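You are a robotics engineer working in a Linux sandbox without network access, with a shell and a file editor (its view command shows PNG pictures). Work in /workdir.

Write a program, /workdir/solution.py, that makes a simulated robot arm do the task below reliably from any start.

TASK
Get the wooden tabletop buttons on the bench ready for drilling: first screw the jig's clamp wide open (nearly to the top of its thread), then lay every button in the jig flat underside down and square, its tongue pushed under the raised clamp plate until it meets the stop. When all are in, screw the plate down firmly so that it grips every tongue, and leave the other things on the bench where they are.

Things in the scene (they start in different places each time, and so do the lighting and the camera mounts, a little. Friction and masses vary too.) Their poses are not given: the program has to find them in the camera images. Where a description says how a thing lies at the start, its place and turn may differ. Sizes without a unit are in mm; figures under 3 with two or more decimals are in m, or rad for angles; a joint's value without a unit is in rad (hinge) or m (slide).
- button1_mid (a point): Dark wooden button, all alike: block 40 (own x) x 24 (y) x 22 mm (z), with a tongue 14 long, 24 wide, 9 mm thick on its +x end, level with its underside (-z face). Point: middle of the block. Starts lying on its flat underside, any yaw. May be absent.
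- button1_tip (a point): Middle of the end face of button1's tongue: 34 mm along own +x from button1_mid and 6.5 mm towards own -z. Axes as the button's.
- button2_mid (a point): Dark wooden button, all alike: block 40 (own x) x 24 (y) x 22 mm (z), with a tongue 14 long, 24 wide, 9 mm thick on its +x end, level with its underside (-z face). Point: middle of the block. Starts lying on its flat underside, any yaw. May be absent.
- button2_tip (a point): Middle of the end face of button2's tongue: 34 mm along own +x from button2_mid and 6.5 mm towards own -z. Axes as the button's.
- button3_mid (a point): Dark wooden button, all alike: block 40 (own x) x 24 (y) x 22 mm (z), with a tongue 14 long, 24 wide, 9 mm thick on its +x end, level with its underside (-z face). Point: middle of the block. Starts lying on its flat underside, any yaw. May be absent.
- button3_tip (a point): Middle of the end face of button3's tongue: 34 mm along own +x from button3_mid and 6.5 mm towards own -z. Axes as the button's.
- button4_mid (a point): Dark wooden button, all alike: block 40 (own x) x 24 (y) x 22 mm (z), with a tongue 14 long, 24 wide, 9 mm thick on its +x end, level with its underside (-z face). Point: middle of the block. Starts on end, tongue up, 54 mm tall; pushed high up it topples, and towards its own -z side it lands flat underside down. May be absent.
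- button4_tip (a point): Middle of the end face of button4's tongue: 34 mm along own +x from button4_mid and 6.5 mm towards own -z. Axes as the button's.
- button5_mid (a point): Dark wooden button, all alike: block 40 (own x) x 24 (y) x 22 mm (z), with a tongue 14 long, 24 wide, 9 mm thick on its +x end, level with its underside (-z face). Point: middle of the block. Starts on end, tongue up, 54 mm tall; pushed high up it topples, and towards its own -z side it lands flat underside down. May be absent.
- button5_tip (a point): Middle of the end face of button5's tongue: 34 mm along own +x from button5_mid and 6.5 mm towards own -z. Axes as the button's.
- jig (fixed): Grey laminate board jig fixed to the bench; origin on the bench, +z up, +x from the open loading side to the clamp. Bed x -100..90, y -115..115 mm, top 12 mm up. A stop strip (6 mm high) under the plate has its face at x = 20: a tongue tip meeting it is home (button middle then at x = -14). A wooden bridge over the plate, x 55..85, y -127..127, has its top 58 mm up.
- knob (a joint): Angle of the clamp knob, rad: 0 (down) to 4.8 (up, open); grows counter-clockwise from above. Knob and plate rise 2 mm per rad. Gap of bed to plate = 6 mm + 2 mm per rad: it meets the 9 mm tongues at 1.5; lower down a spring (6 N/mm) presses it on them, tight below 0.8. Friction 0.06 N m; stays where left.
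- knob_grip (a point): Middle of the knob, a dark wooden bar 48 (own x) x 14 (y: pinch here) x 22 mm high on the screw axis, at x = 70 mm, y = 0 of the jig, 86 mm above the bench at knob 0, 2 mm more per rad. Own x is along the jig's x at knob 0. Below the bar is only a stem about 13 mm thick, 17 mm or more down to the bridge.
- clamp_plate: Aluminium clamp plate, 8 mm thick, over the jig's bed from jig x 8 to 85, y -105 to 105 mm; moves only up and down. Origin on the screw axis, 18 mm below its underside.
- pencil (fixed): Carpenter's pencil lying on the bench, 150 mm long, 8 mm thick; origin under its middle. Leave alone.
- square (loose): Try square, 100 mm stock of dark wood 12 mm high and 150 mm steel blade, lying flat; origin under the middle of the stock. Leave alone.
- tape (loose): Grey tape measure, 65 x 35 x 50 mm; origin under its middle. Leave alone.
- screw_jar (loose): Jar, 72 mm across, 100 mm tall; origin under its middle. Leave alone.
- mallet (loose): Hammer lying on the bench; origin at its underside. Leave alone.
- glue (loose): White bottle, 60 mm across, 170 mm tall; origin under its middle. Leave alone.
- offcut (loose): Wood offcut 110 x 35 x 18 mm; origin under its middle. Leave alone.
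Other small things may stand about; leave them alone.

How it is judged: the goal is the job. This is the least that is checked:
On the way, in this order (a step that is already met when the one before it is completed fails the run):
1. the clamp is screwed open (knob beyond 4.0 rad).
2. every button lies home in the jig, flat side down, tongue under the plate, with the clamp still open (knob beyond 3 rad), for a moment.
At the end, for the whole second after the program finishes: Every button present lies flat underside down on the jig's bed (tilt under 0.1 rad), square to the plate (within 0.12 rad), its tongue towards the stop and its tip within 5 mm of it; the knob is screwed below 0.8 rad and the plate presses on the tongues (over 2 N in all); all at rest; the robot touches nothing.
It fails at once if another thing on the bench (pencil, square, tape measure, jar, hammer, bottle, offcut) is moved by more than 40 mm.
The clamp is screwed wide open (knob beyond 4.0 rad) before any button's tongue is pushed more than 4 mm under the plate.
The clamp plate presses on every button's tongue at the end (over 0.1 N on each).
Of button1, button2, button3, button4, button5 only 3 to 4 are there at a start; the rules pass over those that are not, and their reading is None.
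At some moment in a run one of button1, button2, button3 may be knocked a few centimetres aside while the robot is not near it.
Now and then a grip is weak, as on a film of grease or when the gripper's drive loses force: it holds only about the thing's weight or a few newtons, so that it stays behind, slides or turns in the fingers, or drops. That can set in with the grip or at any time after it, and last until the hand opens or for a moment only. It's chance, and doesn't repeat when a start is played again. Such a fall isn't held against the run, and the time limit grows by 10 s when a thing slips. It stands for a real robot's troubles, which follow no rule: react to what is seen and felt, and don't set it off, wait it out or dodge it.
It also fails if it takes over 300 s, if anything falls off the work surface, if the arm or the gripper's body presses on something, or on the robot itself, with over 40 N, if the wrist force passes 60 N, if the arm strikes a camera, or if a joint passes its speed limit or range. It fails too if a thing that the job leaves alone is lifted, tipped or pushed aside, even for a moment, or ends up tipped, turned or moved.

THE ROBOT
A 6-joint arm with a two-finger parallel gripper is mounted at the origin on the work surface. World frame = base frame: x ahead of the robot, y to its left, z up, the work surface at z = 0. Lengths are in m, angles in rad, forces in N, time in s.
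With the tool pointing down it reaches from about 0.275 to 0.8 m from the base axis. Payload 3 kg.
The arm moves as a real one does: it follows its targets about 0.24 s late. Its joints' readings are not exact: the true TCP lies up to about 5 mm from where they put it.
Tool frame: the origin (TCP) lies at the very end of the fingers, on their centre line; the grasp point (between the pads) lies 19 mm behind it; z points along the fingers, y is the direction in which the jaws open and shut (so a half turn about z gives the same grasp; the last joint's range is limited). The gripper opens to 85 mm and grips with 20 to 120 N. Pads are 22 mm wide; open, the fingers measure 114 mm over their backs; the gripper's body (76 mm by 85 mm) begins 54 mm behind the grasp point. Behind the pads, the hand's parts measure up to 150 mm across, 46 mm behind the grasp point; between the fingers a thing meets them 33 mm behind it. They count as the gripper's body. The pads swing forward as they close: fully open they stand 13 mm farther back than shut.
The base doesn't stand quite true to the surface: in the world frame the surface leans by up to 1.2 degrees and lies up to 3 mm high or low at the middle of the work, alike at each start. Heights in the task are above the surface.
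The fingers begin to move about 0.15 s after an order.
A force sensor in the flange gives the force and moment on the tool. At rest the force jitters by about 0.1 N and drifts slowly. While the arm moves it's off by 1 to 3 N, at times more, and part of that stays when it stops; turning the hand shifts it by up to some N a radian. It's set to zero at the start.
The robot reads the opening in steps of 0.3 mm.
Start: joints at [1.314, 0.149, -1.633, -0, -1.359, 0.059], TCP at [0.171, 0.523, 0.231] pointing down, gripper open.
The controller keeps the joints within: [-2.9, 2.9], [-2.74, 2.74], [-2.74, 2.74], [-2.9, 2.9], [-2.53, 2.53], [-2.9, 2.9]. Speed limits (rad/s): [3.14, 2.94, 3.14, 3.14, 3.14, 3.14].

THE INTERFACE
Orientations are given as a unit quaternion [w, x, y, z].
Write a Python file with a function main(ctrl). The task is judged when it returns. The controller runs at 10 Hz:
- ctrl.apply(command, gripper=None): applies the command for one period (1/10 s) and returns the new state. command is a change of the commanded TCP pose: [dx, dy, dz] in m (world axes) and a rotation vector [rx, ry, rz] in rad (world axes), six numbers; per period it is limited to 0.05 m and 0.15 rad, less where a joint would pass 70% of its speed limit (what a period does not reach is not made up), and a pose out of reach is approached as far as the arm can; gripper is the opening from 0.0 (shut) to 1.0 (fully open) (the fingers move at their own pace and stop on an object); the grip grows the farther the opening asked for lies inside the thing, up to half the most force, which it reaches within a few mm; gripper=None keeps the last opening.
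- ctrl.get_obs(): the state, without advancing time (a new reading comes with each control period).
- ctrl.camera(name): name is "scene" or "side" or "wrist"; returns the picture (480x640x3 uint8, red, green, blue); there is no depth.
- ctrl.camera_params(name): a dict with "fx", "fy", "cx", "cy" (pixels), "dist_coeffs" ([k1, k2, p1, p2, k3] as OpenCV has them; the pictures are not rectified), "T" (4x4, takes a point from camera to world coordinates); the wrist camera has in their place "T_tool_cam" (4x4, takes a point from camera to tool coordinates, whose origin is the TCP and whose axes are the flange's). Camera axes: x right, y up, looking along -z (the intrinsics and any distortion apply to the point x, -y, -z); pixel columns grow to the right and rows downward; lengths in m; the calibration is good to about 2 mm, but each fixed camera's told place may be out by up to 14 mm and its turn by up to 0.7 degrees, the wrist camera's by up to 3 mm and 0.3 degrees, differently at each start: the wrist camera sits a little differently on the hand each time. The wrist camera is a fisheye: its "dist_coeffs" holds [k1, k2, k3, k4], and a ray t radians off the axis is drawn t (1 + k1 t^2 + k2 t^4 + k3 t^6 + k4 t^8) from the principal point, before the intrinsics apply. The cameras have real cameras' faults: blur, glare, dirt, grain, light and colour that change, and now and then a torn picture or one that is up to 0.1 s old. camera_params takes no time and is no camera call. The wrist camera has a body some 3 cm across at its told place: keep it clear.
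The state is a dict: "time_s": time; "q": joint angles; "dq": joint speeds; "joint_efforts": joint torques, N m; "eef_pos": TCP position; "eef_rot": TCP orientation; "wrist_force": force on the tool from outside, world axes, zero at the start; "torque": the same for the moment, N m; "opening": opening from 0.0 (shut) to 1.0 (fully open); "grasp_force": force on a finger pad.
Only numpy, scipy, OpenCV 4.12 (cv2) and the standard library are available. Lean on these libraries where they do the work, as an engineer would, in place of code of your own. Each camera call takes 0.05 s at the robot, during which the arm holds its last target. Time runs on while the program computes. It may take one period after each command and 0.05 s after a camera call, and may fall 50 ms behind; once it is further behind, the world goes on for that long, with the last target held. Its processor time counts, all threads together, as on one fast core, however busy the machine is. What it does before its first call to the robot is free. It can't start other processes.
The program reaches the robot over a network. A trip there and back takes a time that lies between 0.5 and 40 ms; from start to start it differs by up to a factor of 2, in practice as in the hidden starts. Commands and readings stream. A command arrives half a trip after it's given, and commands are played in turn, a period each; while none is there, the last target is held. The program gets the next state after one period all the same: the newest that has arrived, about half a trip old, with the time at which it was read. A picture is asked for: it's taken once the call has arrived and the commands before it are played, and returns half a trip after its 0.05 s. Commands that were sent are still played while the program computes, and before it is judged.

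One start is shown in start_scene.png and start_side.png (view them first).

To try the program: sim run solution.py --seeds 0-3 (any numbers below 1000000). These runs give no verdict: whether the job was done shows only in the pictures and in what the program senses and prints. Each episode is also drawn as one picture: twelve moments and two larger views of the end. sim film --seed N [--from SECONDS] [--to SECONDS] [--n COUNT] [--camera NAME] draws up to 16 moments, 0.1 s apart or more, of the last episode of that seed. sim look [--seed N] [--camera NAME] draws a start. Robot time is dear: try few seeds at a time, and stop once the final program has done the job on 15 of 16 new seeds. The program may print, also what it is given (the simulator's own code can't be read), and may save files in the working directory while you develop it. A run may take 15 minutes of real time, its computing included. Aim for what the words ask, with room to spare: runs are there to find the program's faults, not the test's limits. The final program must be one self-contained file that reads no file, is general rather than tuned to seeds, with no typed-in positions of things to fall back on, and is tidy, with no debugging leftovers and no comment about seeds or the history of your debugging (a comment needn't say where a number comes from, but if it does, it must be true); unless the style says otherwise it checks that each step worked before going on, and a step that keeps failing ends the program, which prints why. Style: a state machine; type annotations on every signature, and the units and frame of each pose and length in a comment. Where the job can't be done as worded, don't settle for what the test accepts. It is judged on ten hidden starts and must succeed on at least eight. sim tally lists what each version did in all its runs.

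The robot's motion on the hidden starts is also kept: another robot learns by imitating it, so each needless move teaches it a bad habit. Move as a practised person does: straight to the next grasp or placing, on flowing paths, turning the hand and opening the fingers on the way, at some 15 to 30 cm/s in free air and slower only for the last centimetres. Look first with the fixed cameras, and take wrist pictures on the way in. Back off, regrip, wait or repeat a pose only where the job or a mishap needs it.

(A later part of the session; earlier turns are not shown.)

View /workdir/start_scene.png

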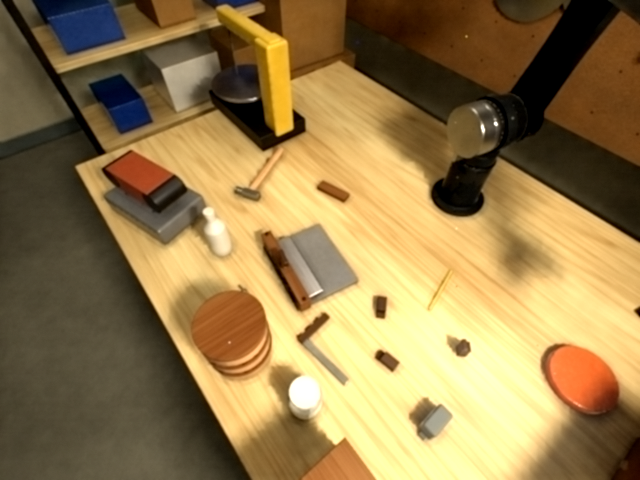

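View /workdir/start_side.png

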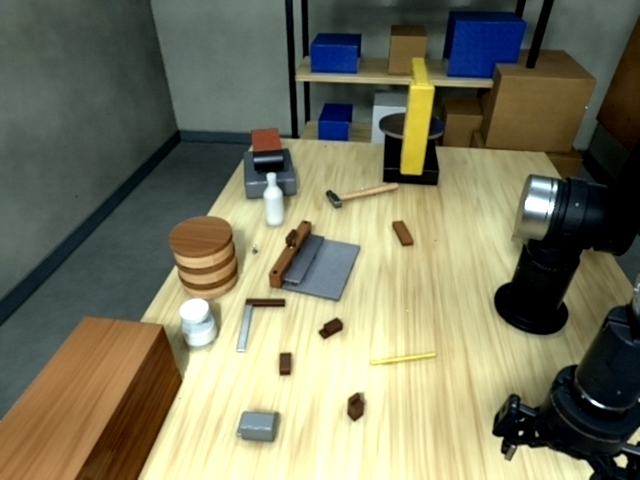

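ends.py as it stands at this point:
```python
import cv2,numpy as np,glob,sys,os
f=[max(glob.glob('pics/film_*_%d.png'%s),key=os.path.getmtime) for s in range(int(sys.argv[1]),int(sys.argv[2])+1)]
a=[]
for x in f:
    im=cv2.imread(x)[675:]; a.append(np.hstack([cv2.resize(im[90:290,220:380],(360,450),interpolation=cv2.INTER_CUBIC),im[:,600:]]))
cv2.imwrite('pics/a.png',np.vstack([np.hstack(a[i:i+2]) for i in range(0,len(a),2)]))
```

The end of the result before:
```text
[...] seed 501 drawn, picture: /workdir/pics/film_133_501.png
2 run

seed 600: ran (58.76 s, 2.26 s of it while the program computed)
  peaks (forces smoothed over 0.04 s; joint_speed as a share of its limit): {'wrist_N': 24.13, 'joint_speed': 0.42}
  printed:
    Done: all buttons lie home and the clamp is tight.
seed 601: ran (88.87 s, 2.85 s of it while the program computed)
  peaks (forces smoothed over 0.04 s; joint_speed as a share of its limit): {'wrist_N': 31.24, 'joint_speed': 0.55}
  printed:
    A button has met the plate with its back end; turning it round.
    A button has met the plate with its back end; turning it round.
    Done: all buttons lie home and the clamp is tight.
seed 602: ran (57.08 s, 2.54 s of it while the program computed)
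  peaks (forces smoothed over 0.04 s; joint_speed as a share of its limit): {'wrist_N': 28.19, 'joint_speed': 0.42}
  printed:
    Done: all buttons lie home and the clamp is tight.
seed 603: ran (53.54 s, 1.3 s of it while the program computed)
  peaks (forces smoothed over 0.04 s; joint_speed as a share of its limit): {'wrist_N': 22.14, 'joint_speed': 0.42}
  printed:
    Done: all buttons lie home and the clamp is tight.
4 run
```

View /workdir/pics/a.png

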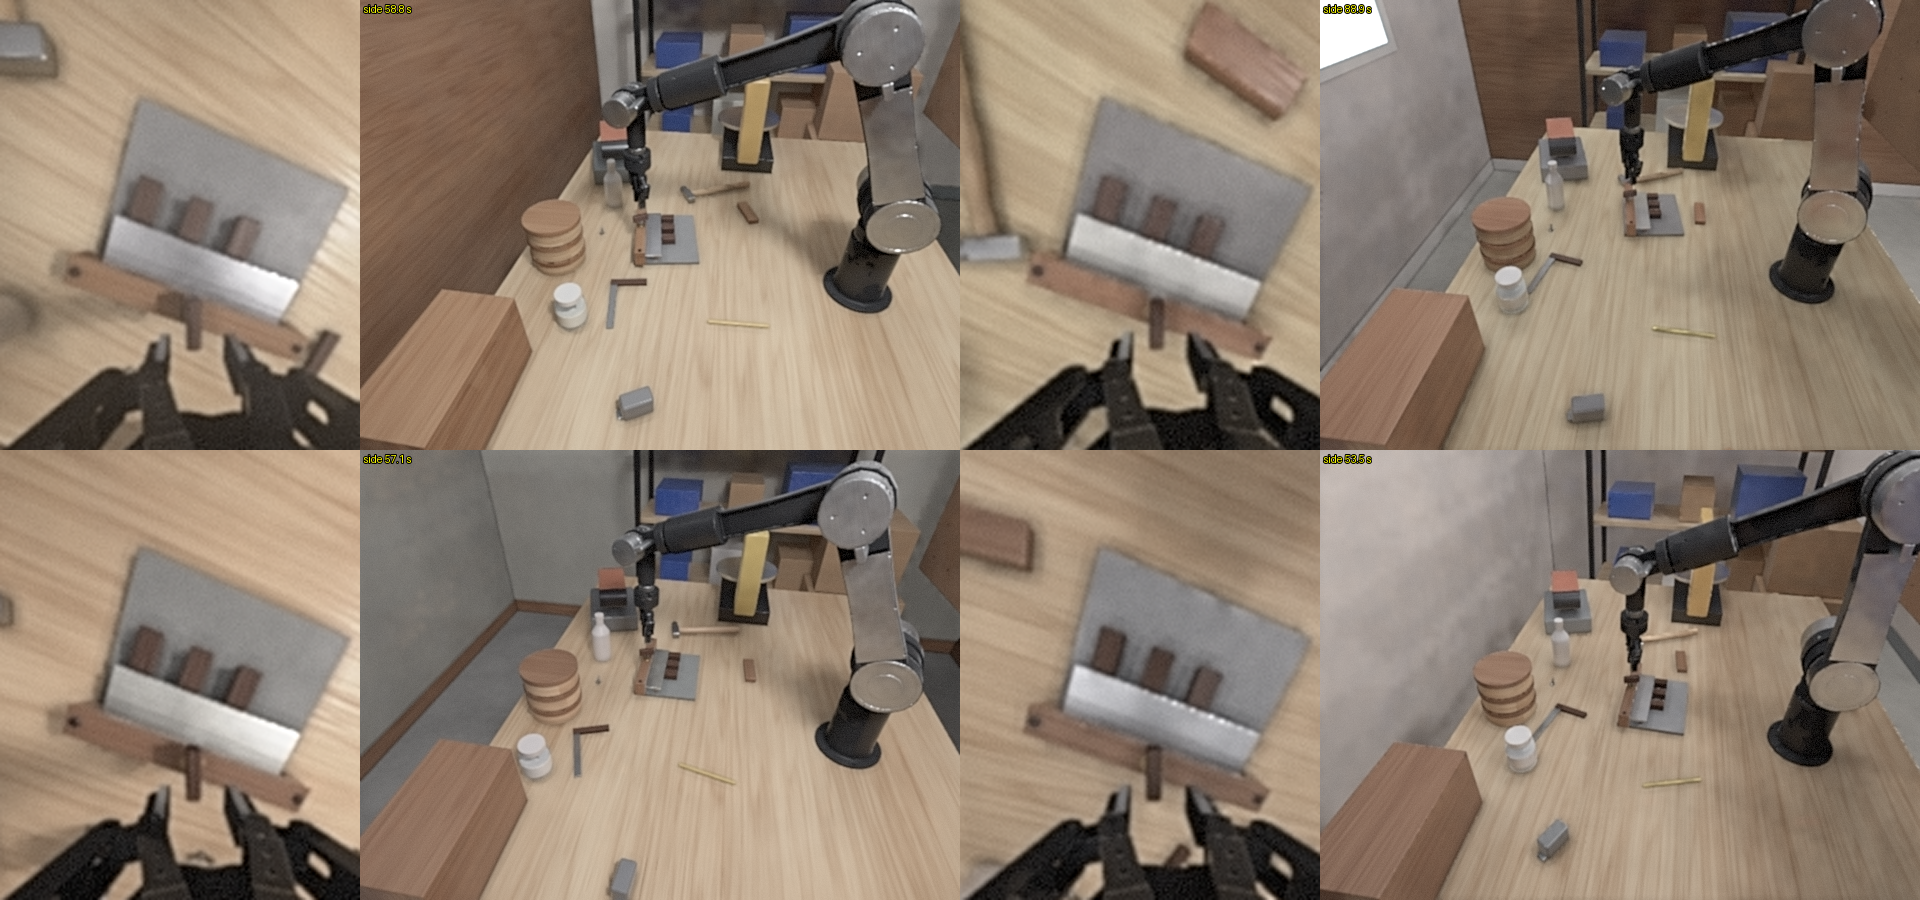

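```bash
cd /workdir && cp $(sim film --seed 601 --from 14 --to 78 --n 16 --camera wrist | sed 's/picture: //') pics/b.png; sim run solution.py --seeds 604-609 | grep -v drawn; python3 ends.py 604 609
```

View /workdir/pics/b.png

View /workdir/pics/a.png

```text
seed 604: ran (105.85 s, 8.59 s of it while the program computed)
  peaks (forces smoothed over 0.04 s; joint_speed as a share of its limit): {'wrist_N': 29.82, 'joint_speed': 0.42}
  printed:
    Done: all buttons lie home and the clamp is tight.
seed 605: ran (51.85 s, 1.24 s of it while the program computed)
  peaks (forces smoothed over 0.04 s; joint_speed as a share of its limit): {'wrist_N': 25.29, 'joint_speed': 0.55}
  printed:
    Done: all buttons lie home and the clamp is tight.
seed 606: ran (63.65 s, 1.78 s of it while the program computed)
  peaks (forces smoothed over 0.04 s; joint_speed as a share of its limit): {'wrist_N': 22.78, 'joint_speed': 0.43}
  printed:
    Done: all buttons lie home and the clamp is tight.
seed 607: ran (71.0 s, 2.12 s of it while the program computed)
  peaks (forces smoothed over 0.04 s; joint_speed as a share of its limit): {'wrist_N': 20.82, 'joint_speed': 0.55}
  printed:
    Done: all buttons lie home and the clamp is tight.
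seed 608: ran (52.91 s, 1.28 s of it while the program computed)
  peaks (forces smoothed over 0.04 s; joint_speed as a share of its limit): {'wrist_N': 28.49, 'joint_speed': 0.56}
  printed:
    Done: all buttons lie home and the clamp is tight.
seed 609: ran (75.22 s, 4.19 s of it while the program computed)
  peaks (forces smoothed over 0.04 s; joint_speed as a share of its limit): {'wrist_N': 26.47, 'joint_speed': 0.56}
  printed:
    Done: all buttons lie home and the clamp is tight.
6 run
```

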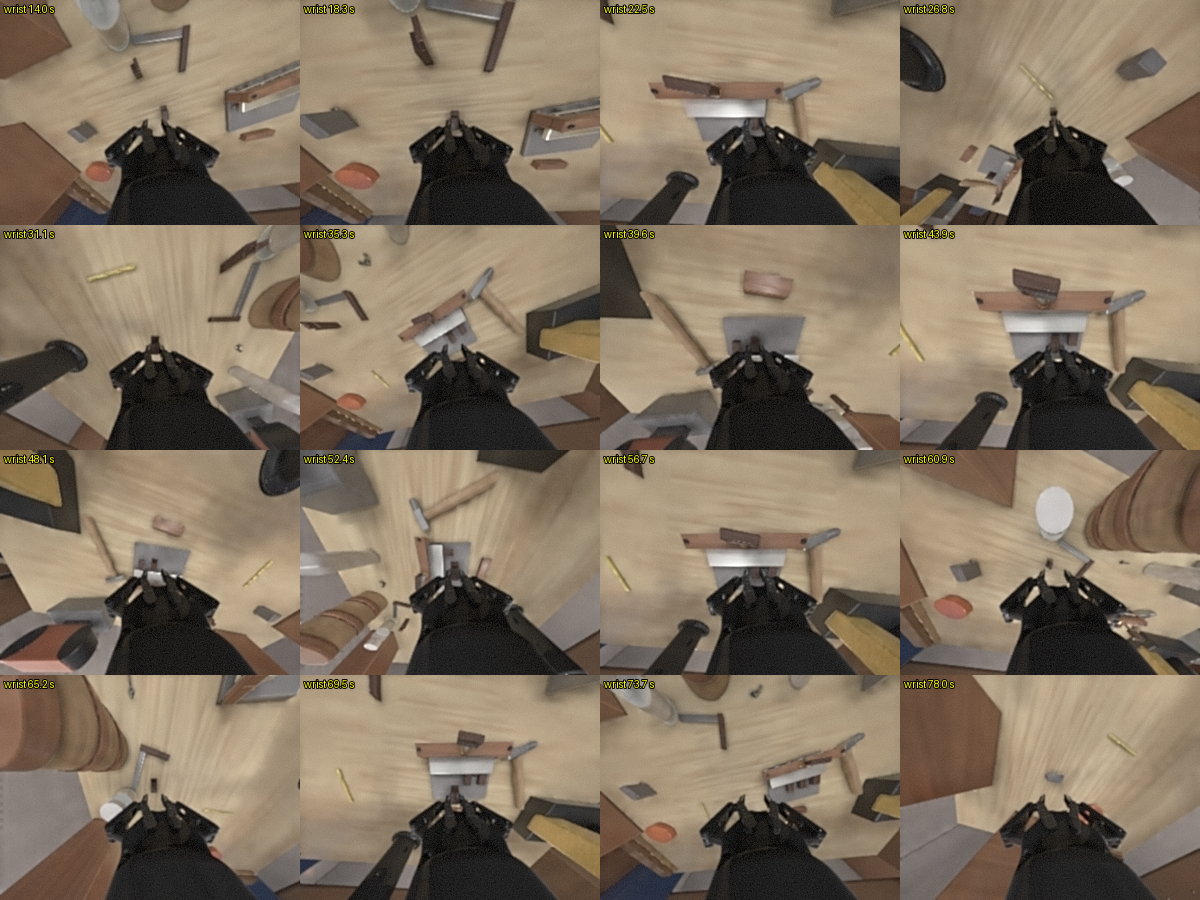

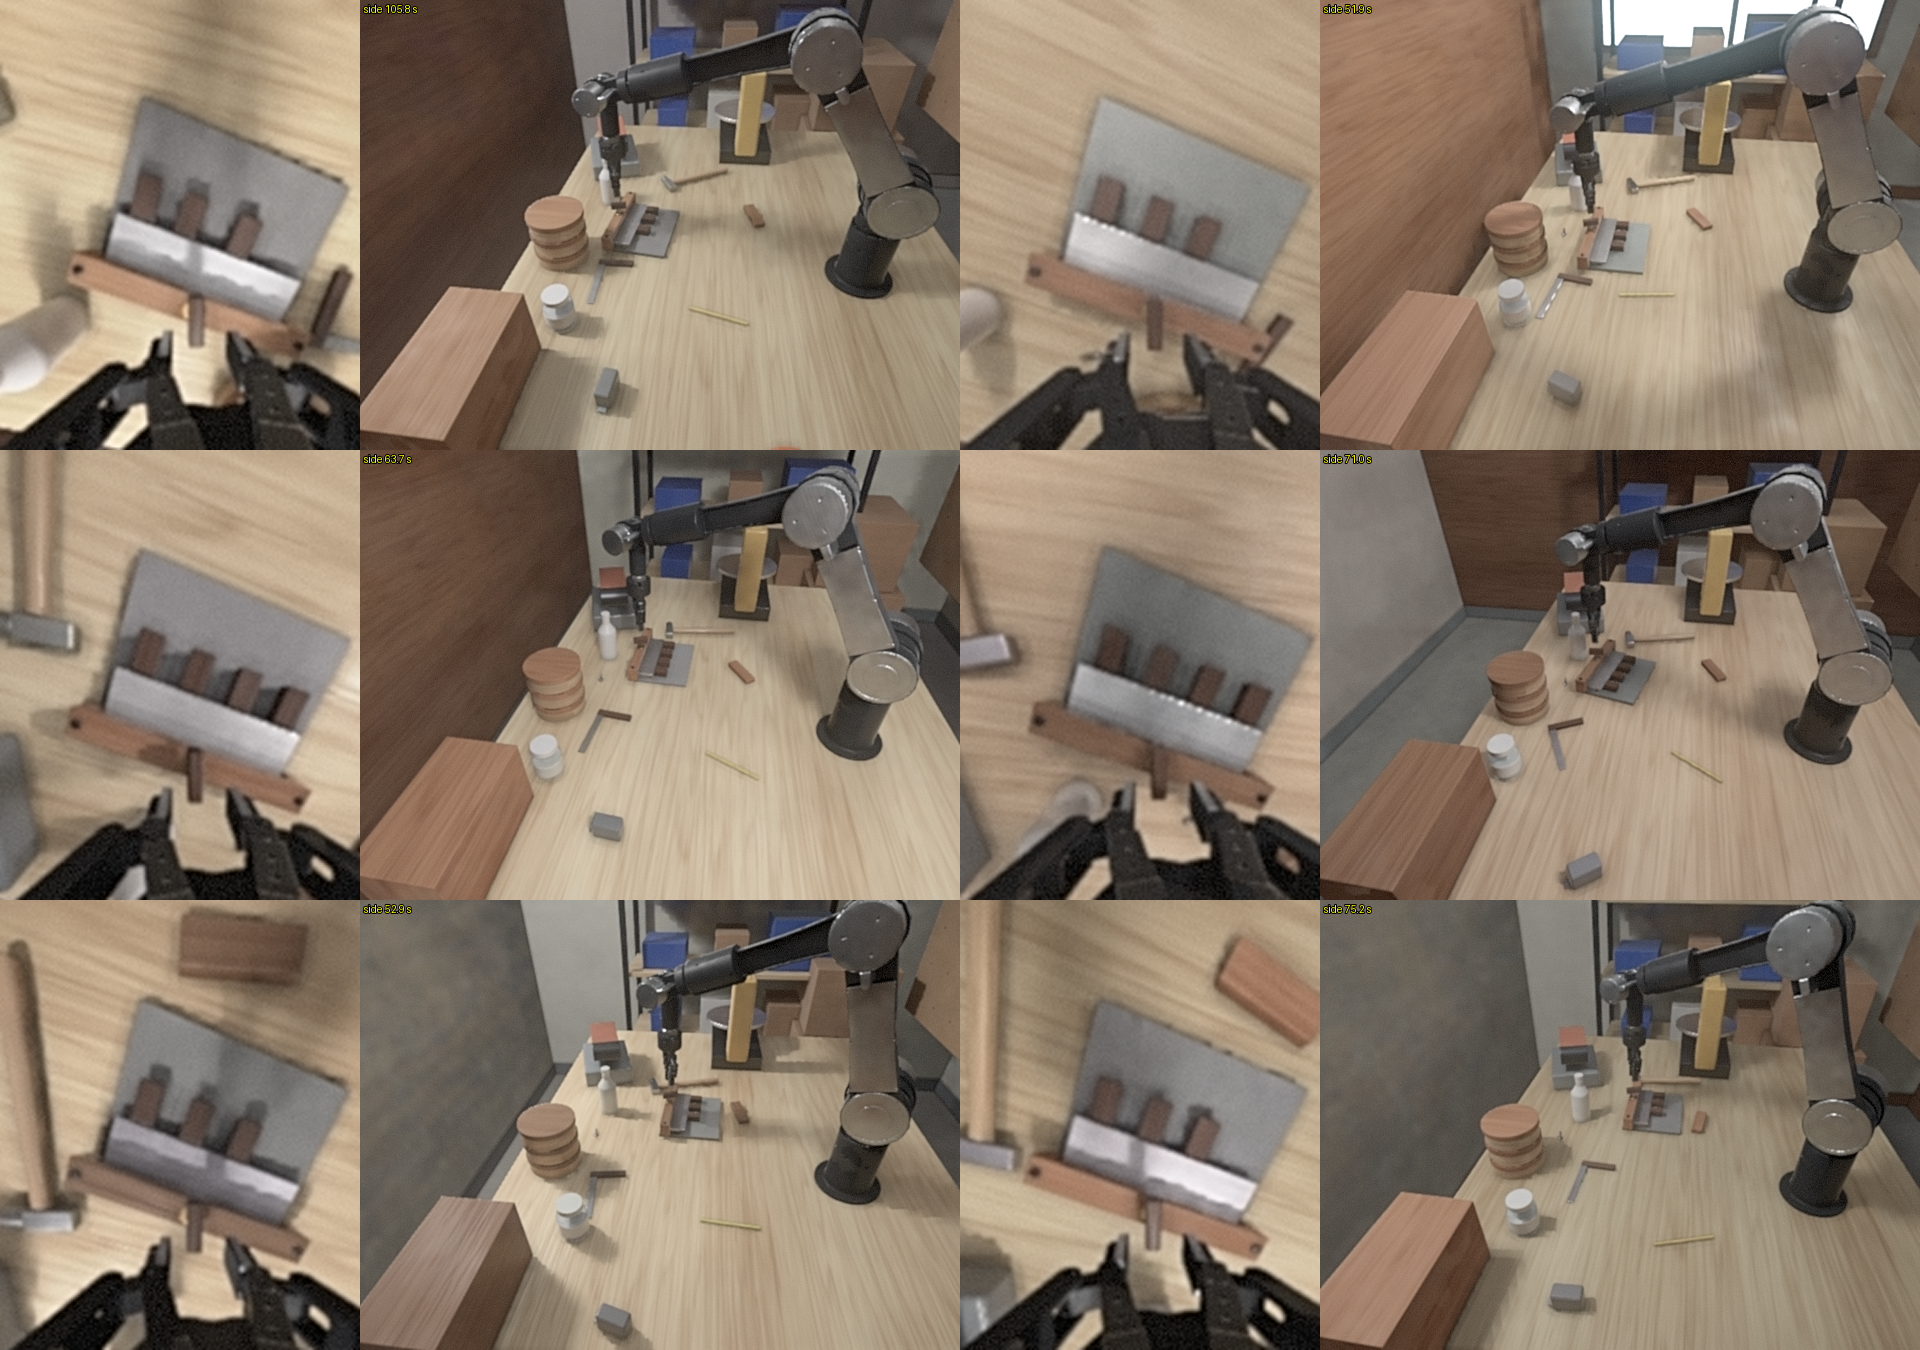

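```bash
cd /workdir && f(){ cp $(sim film --seed $1 --from $2 --to $3 --n $4 --camera wrist | sed 's/picture: //') pics/$5.png; }; f 604 11 97 16 a; f 609 11 67 16 b; f 601 28 35 16 c
```

View /workdir/pics/a.png

View /workdir/pics/b.png

View /workdir/pics/c.png

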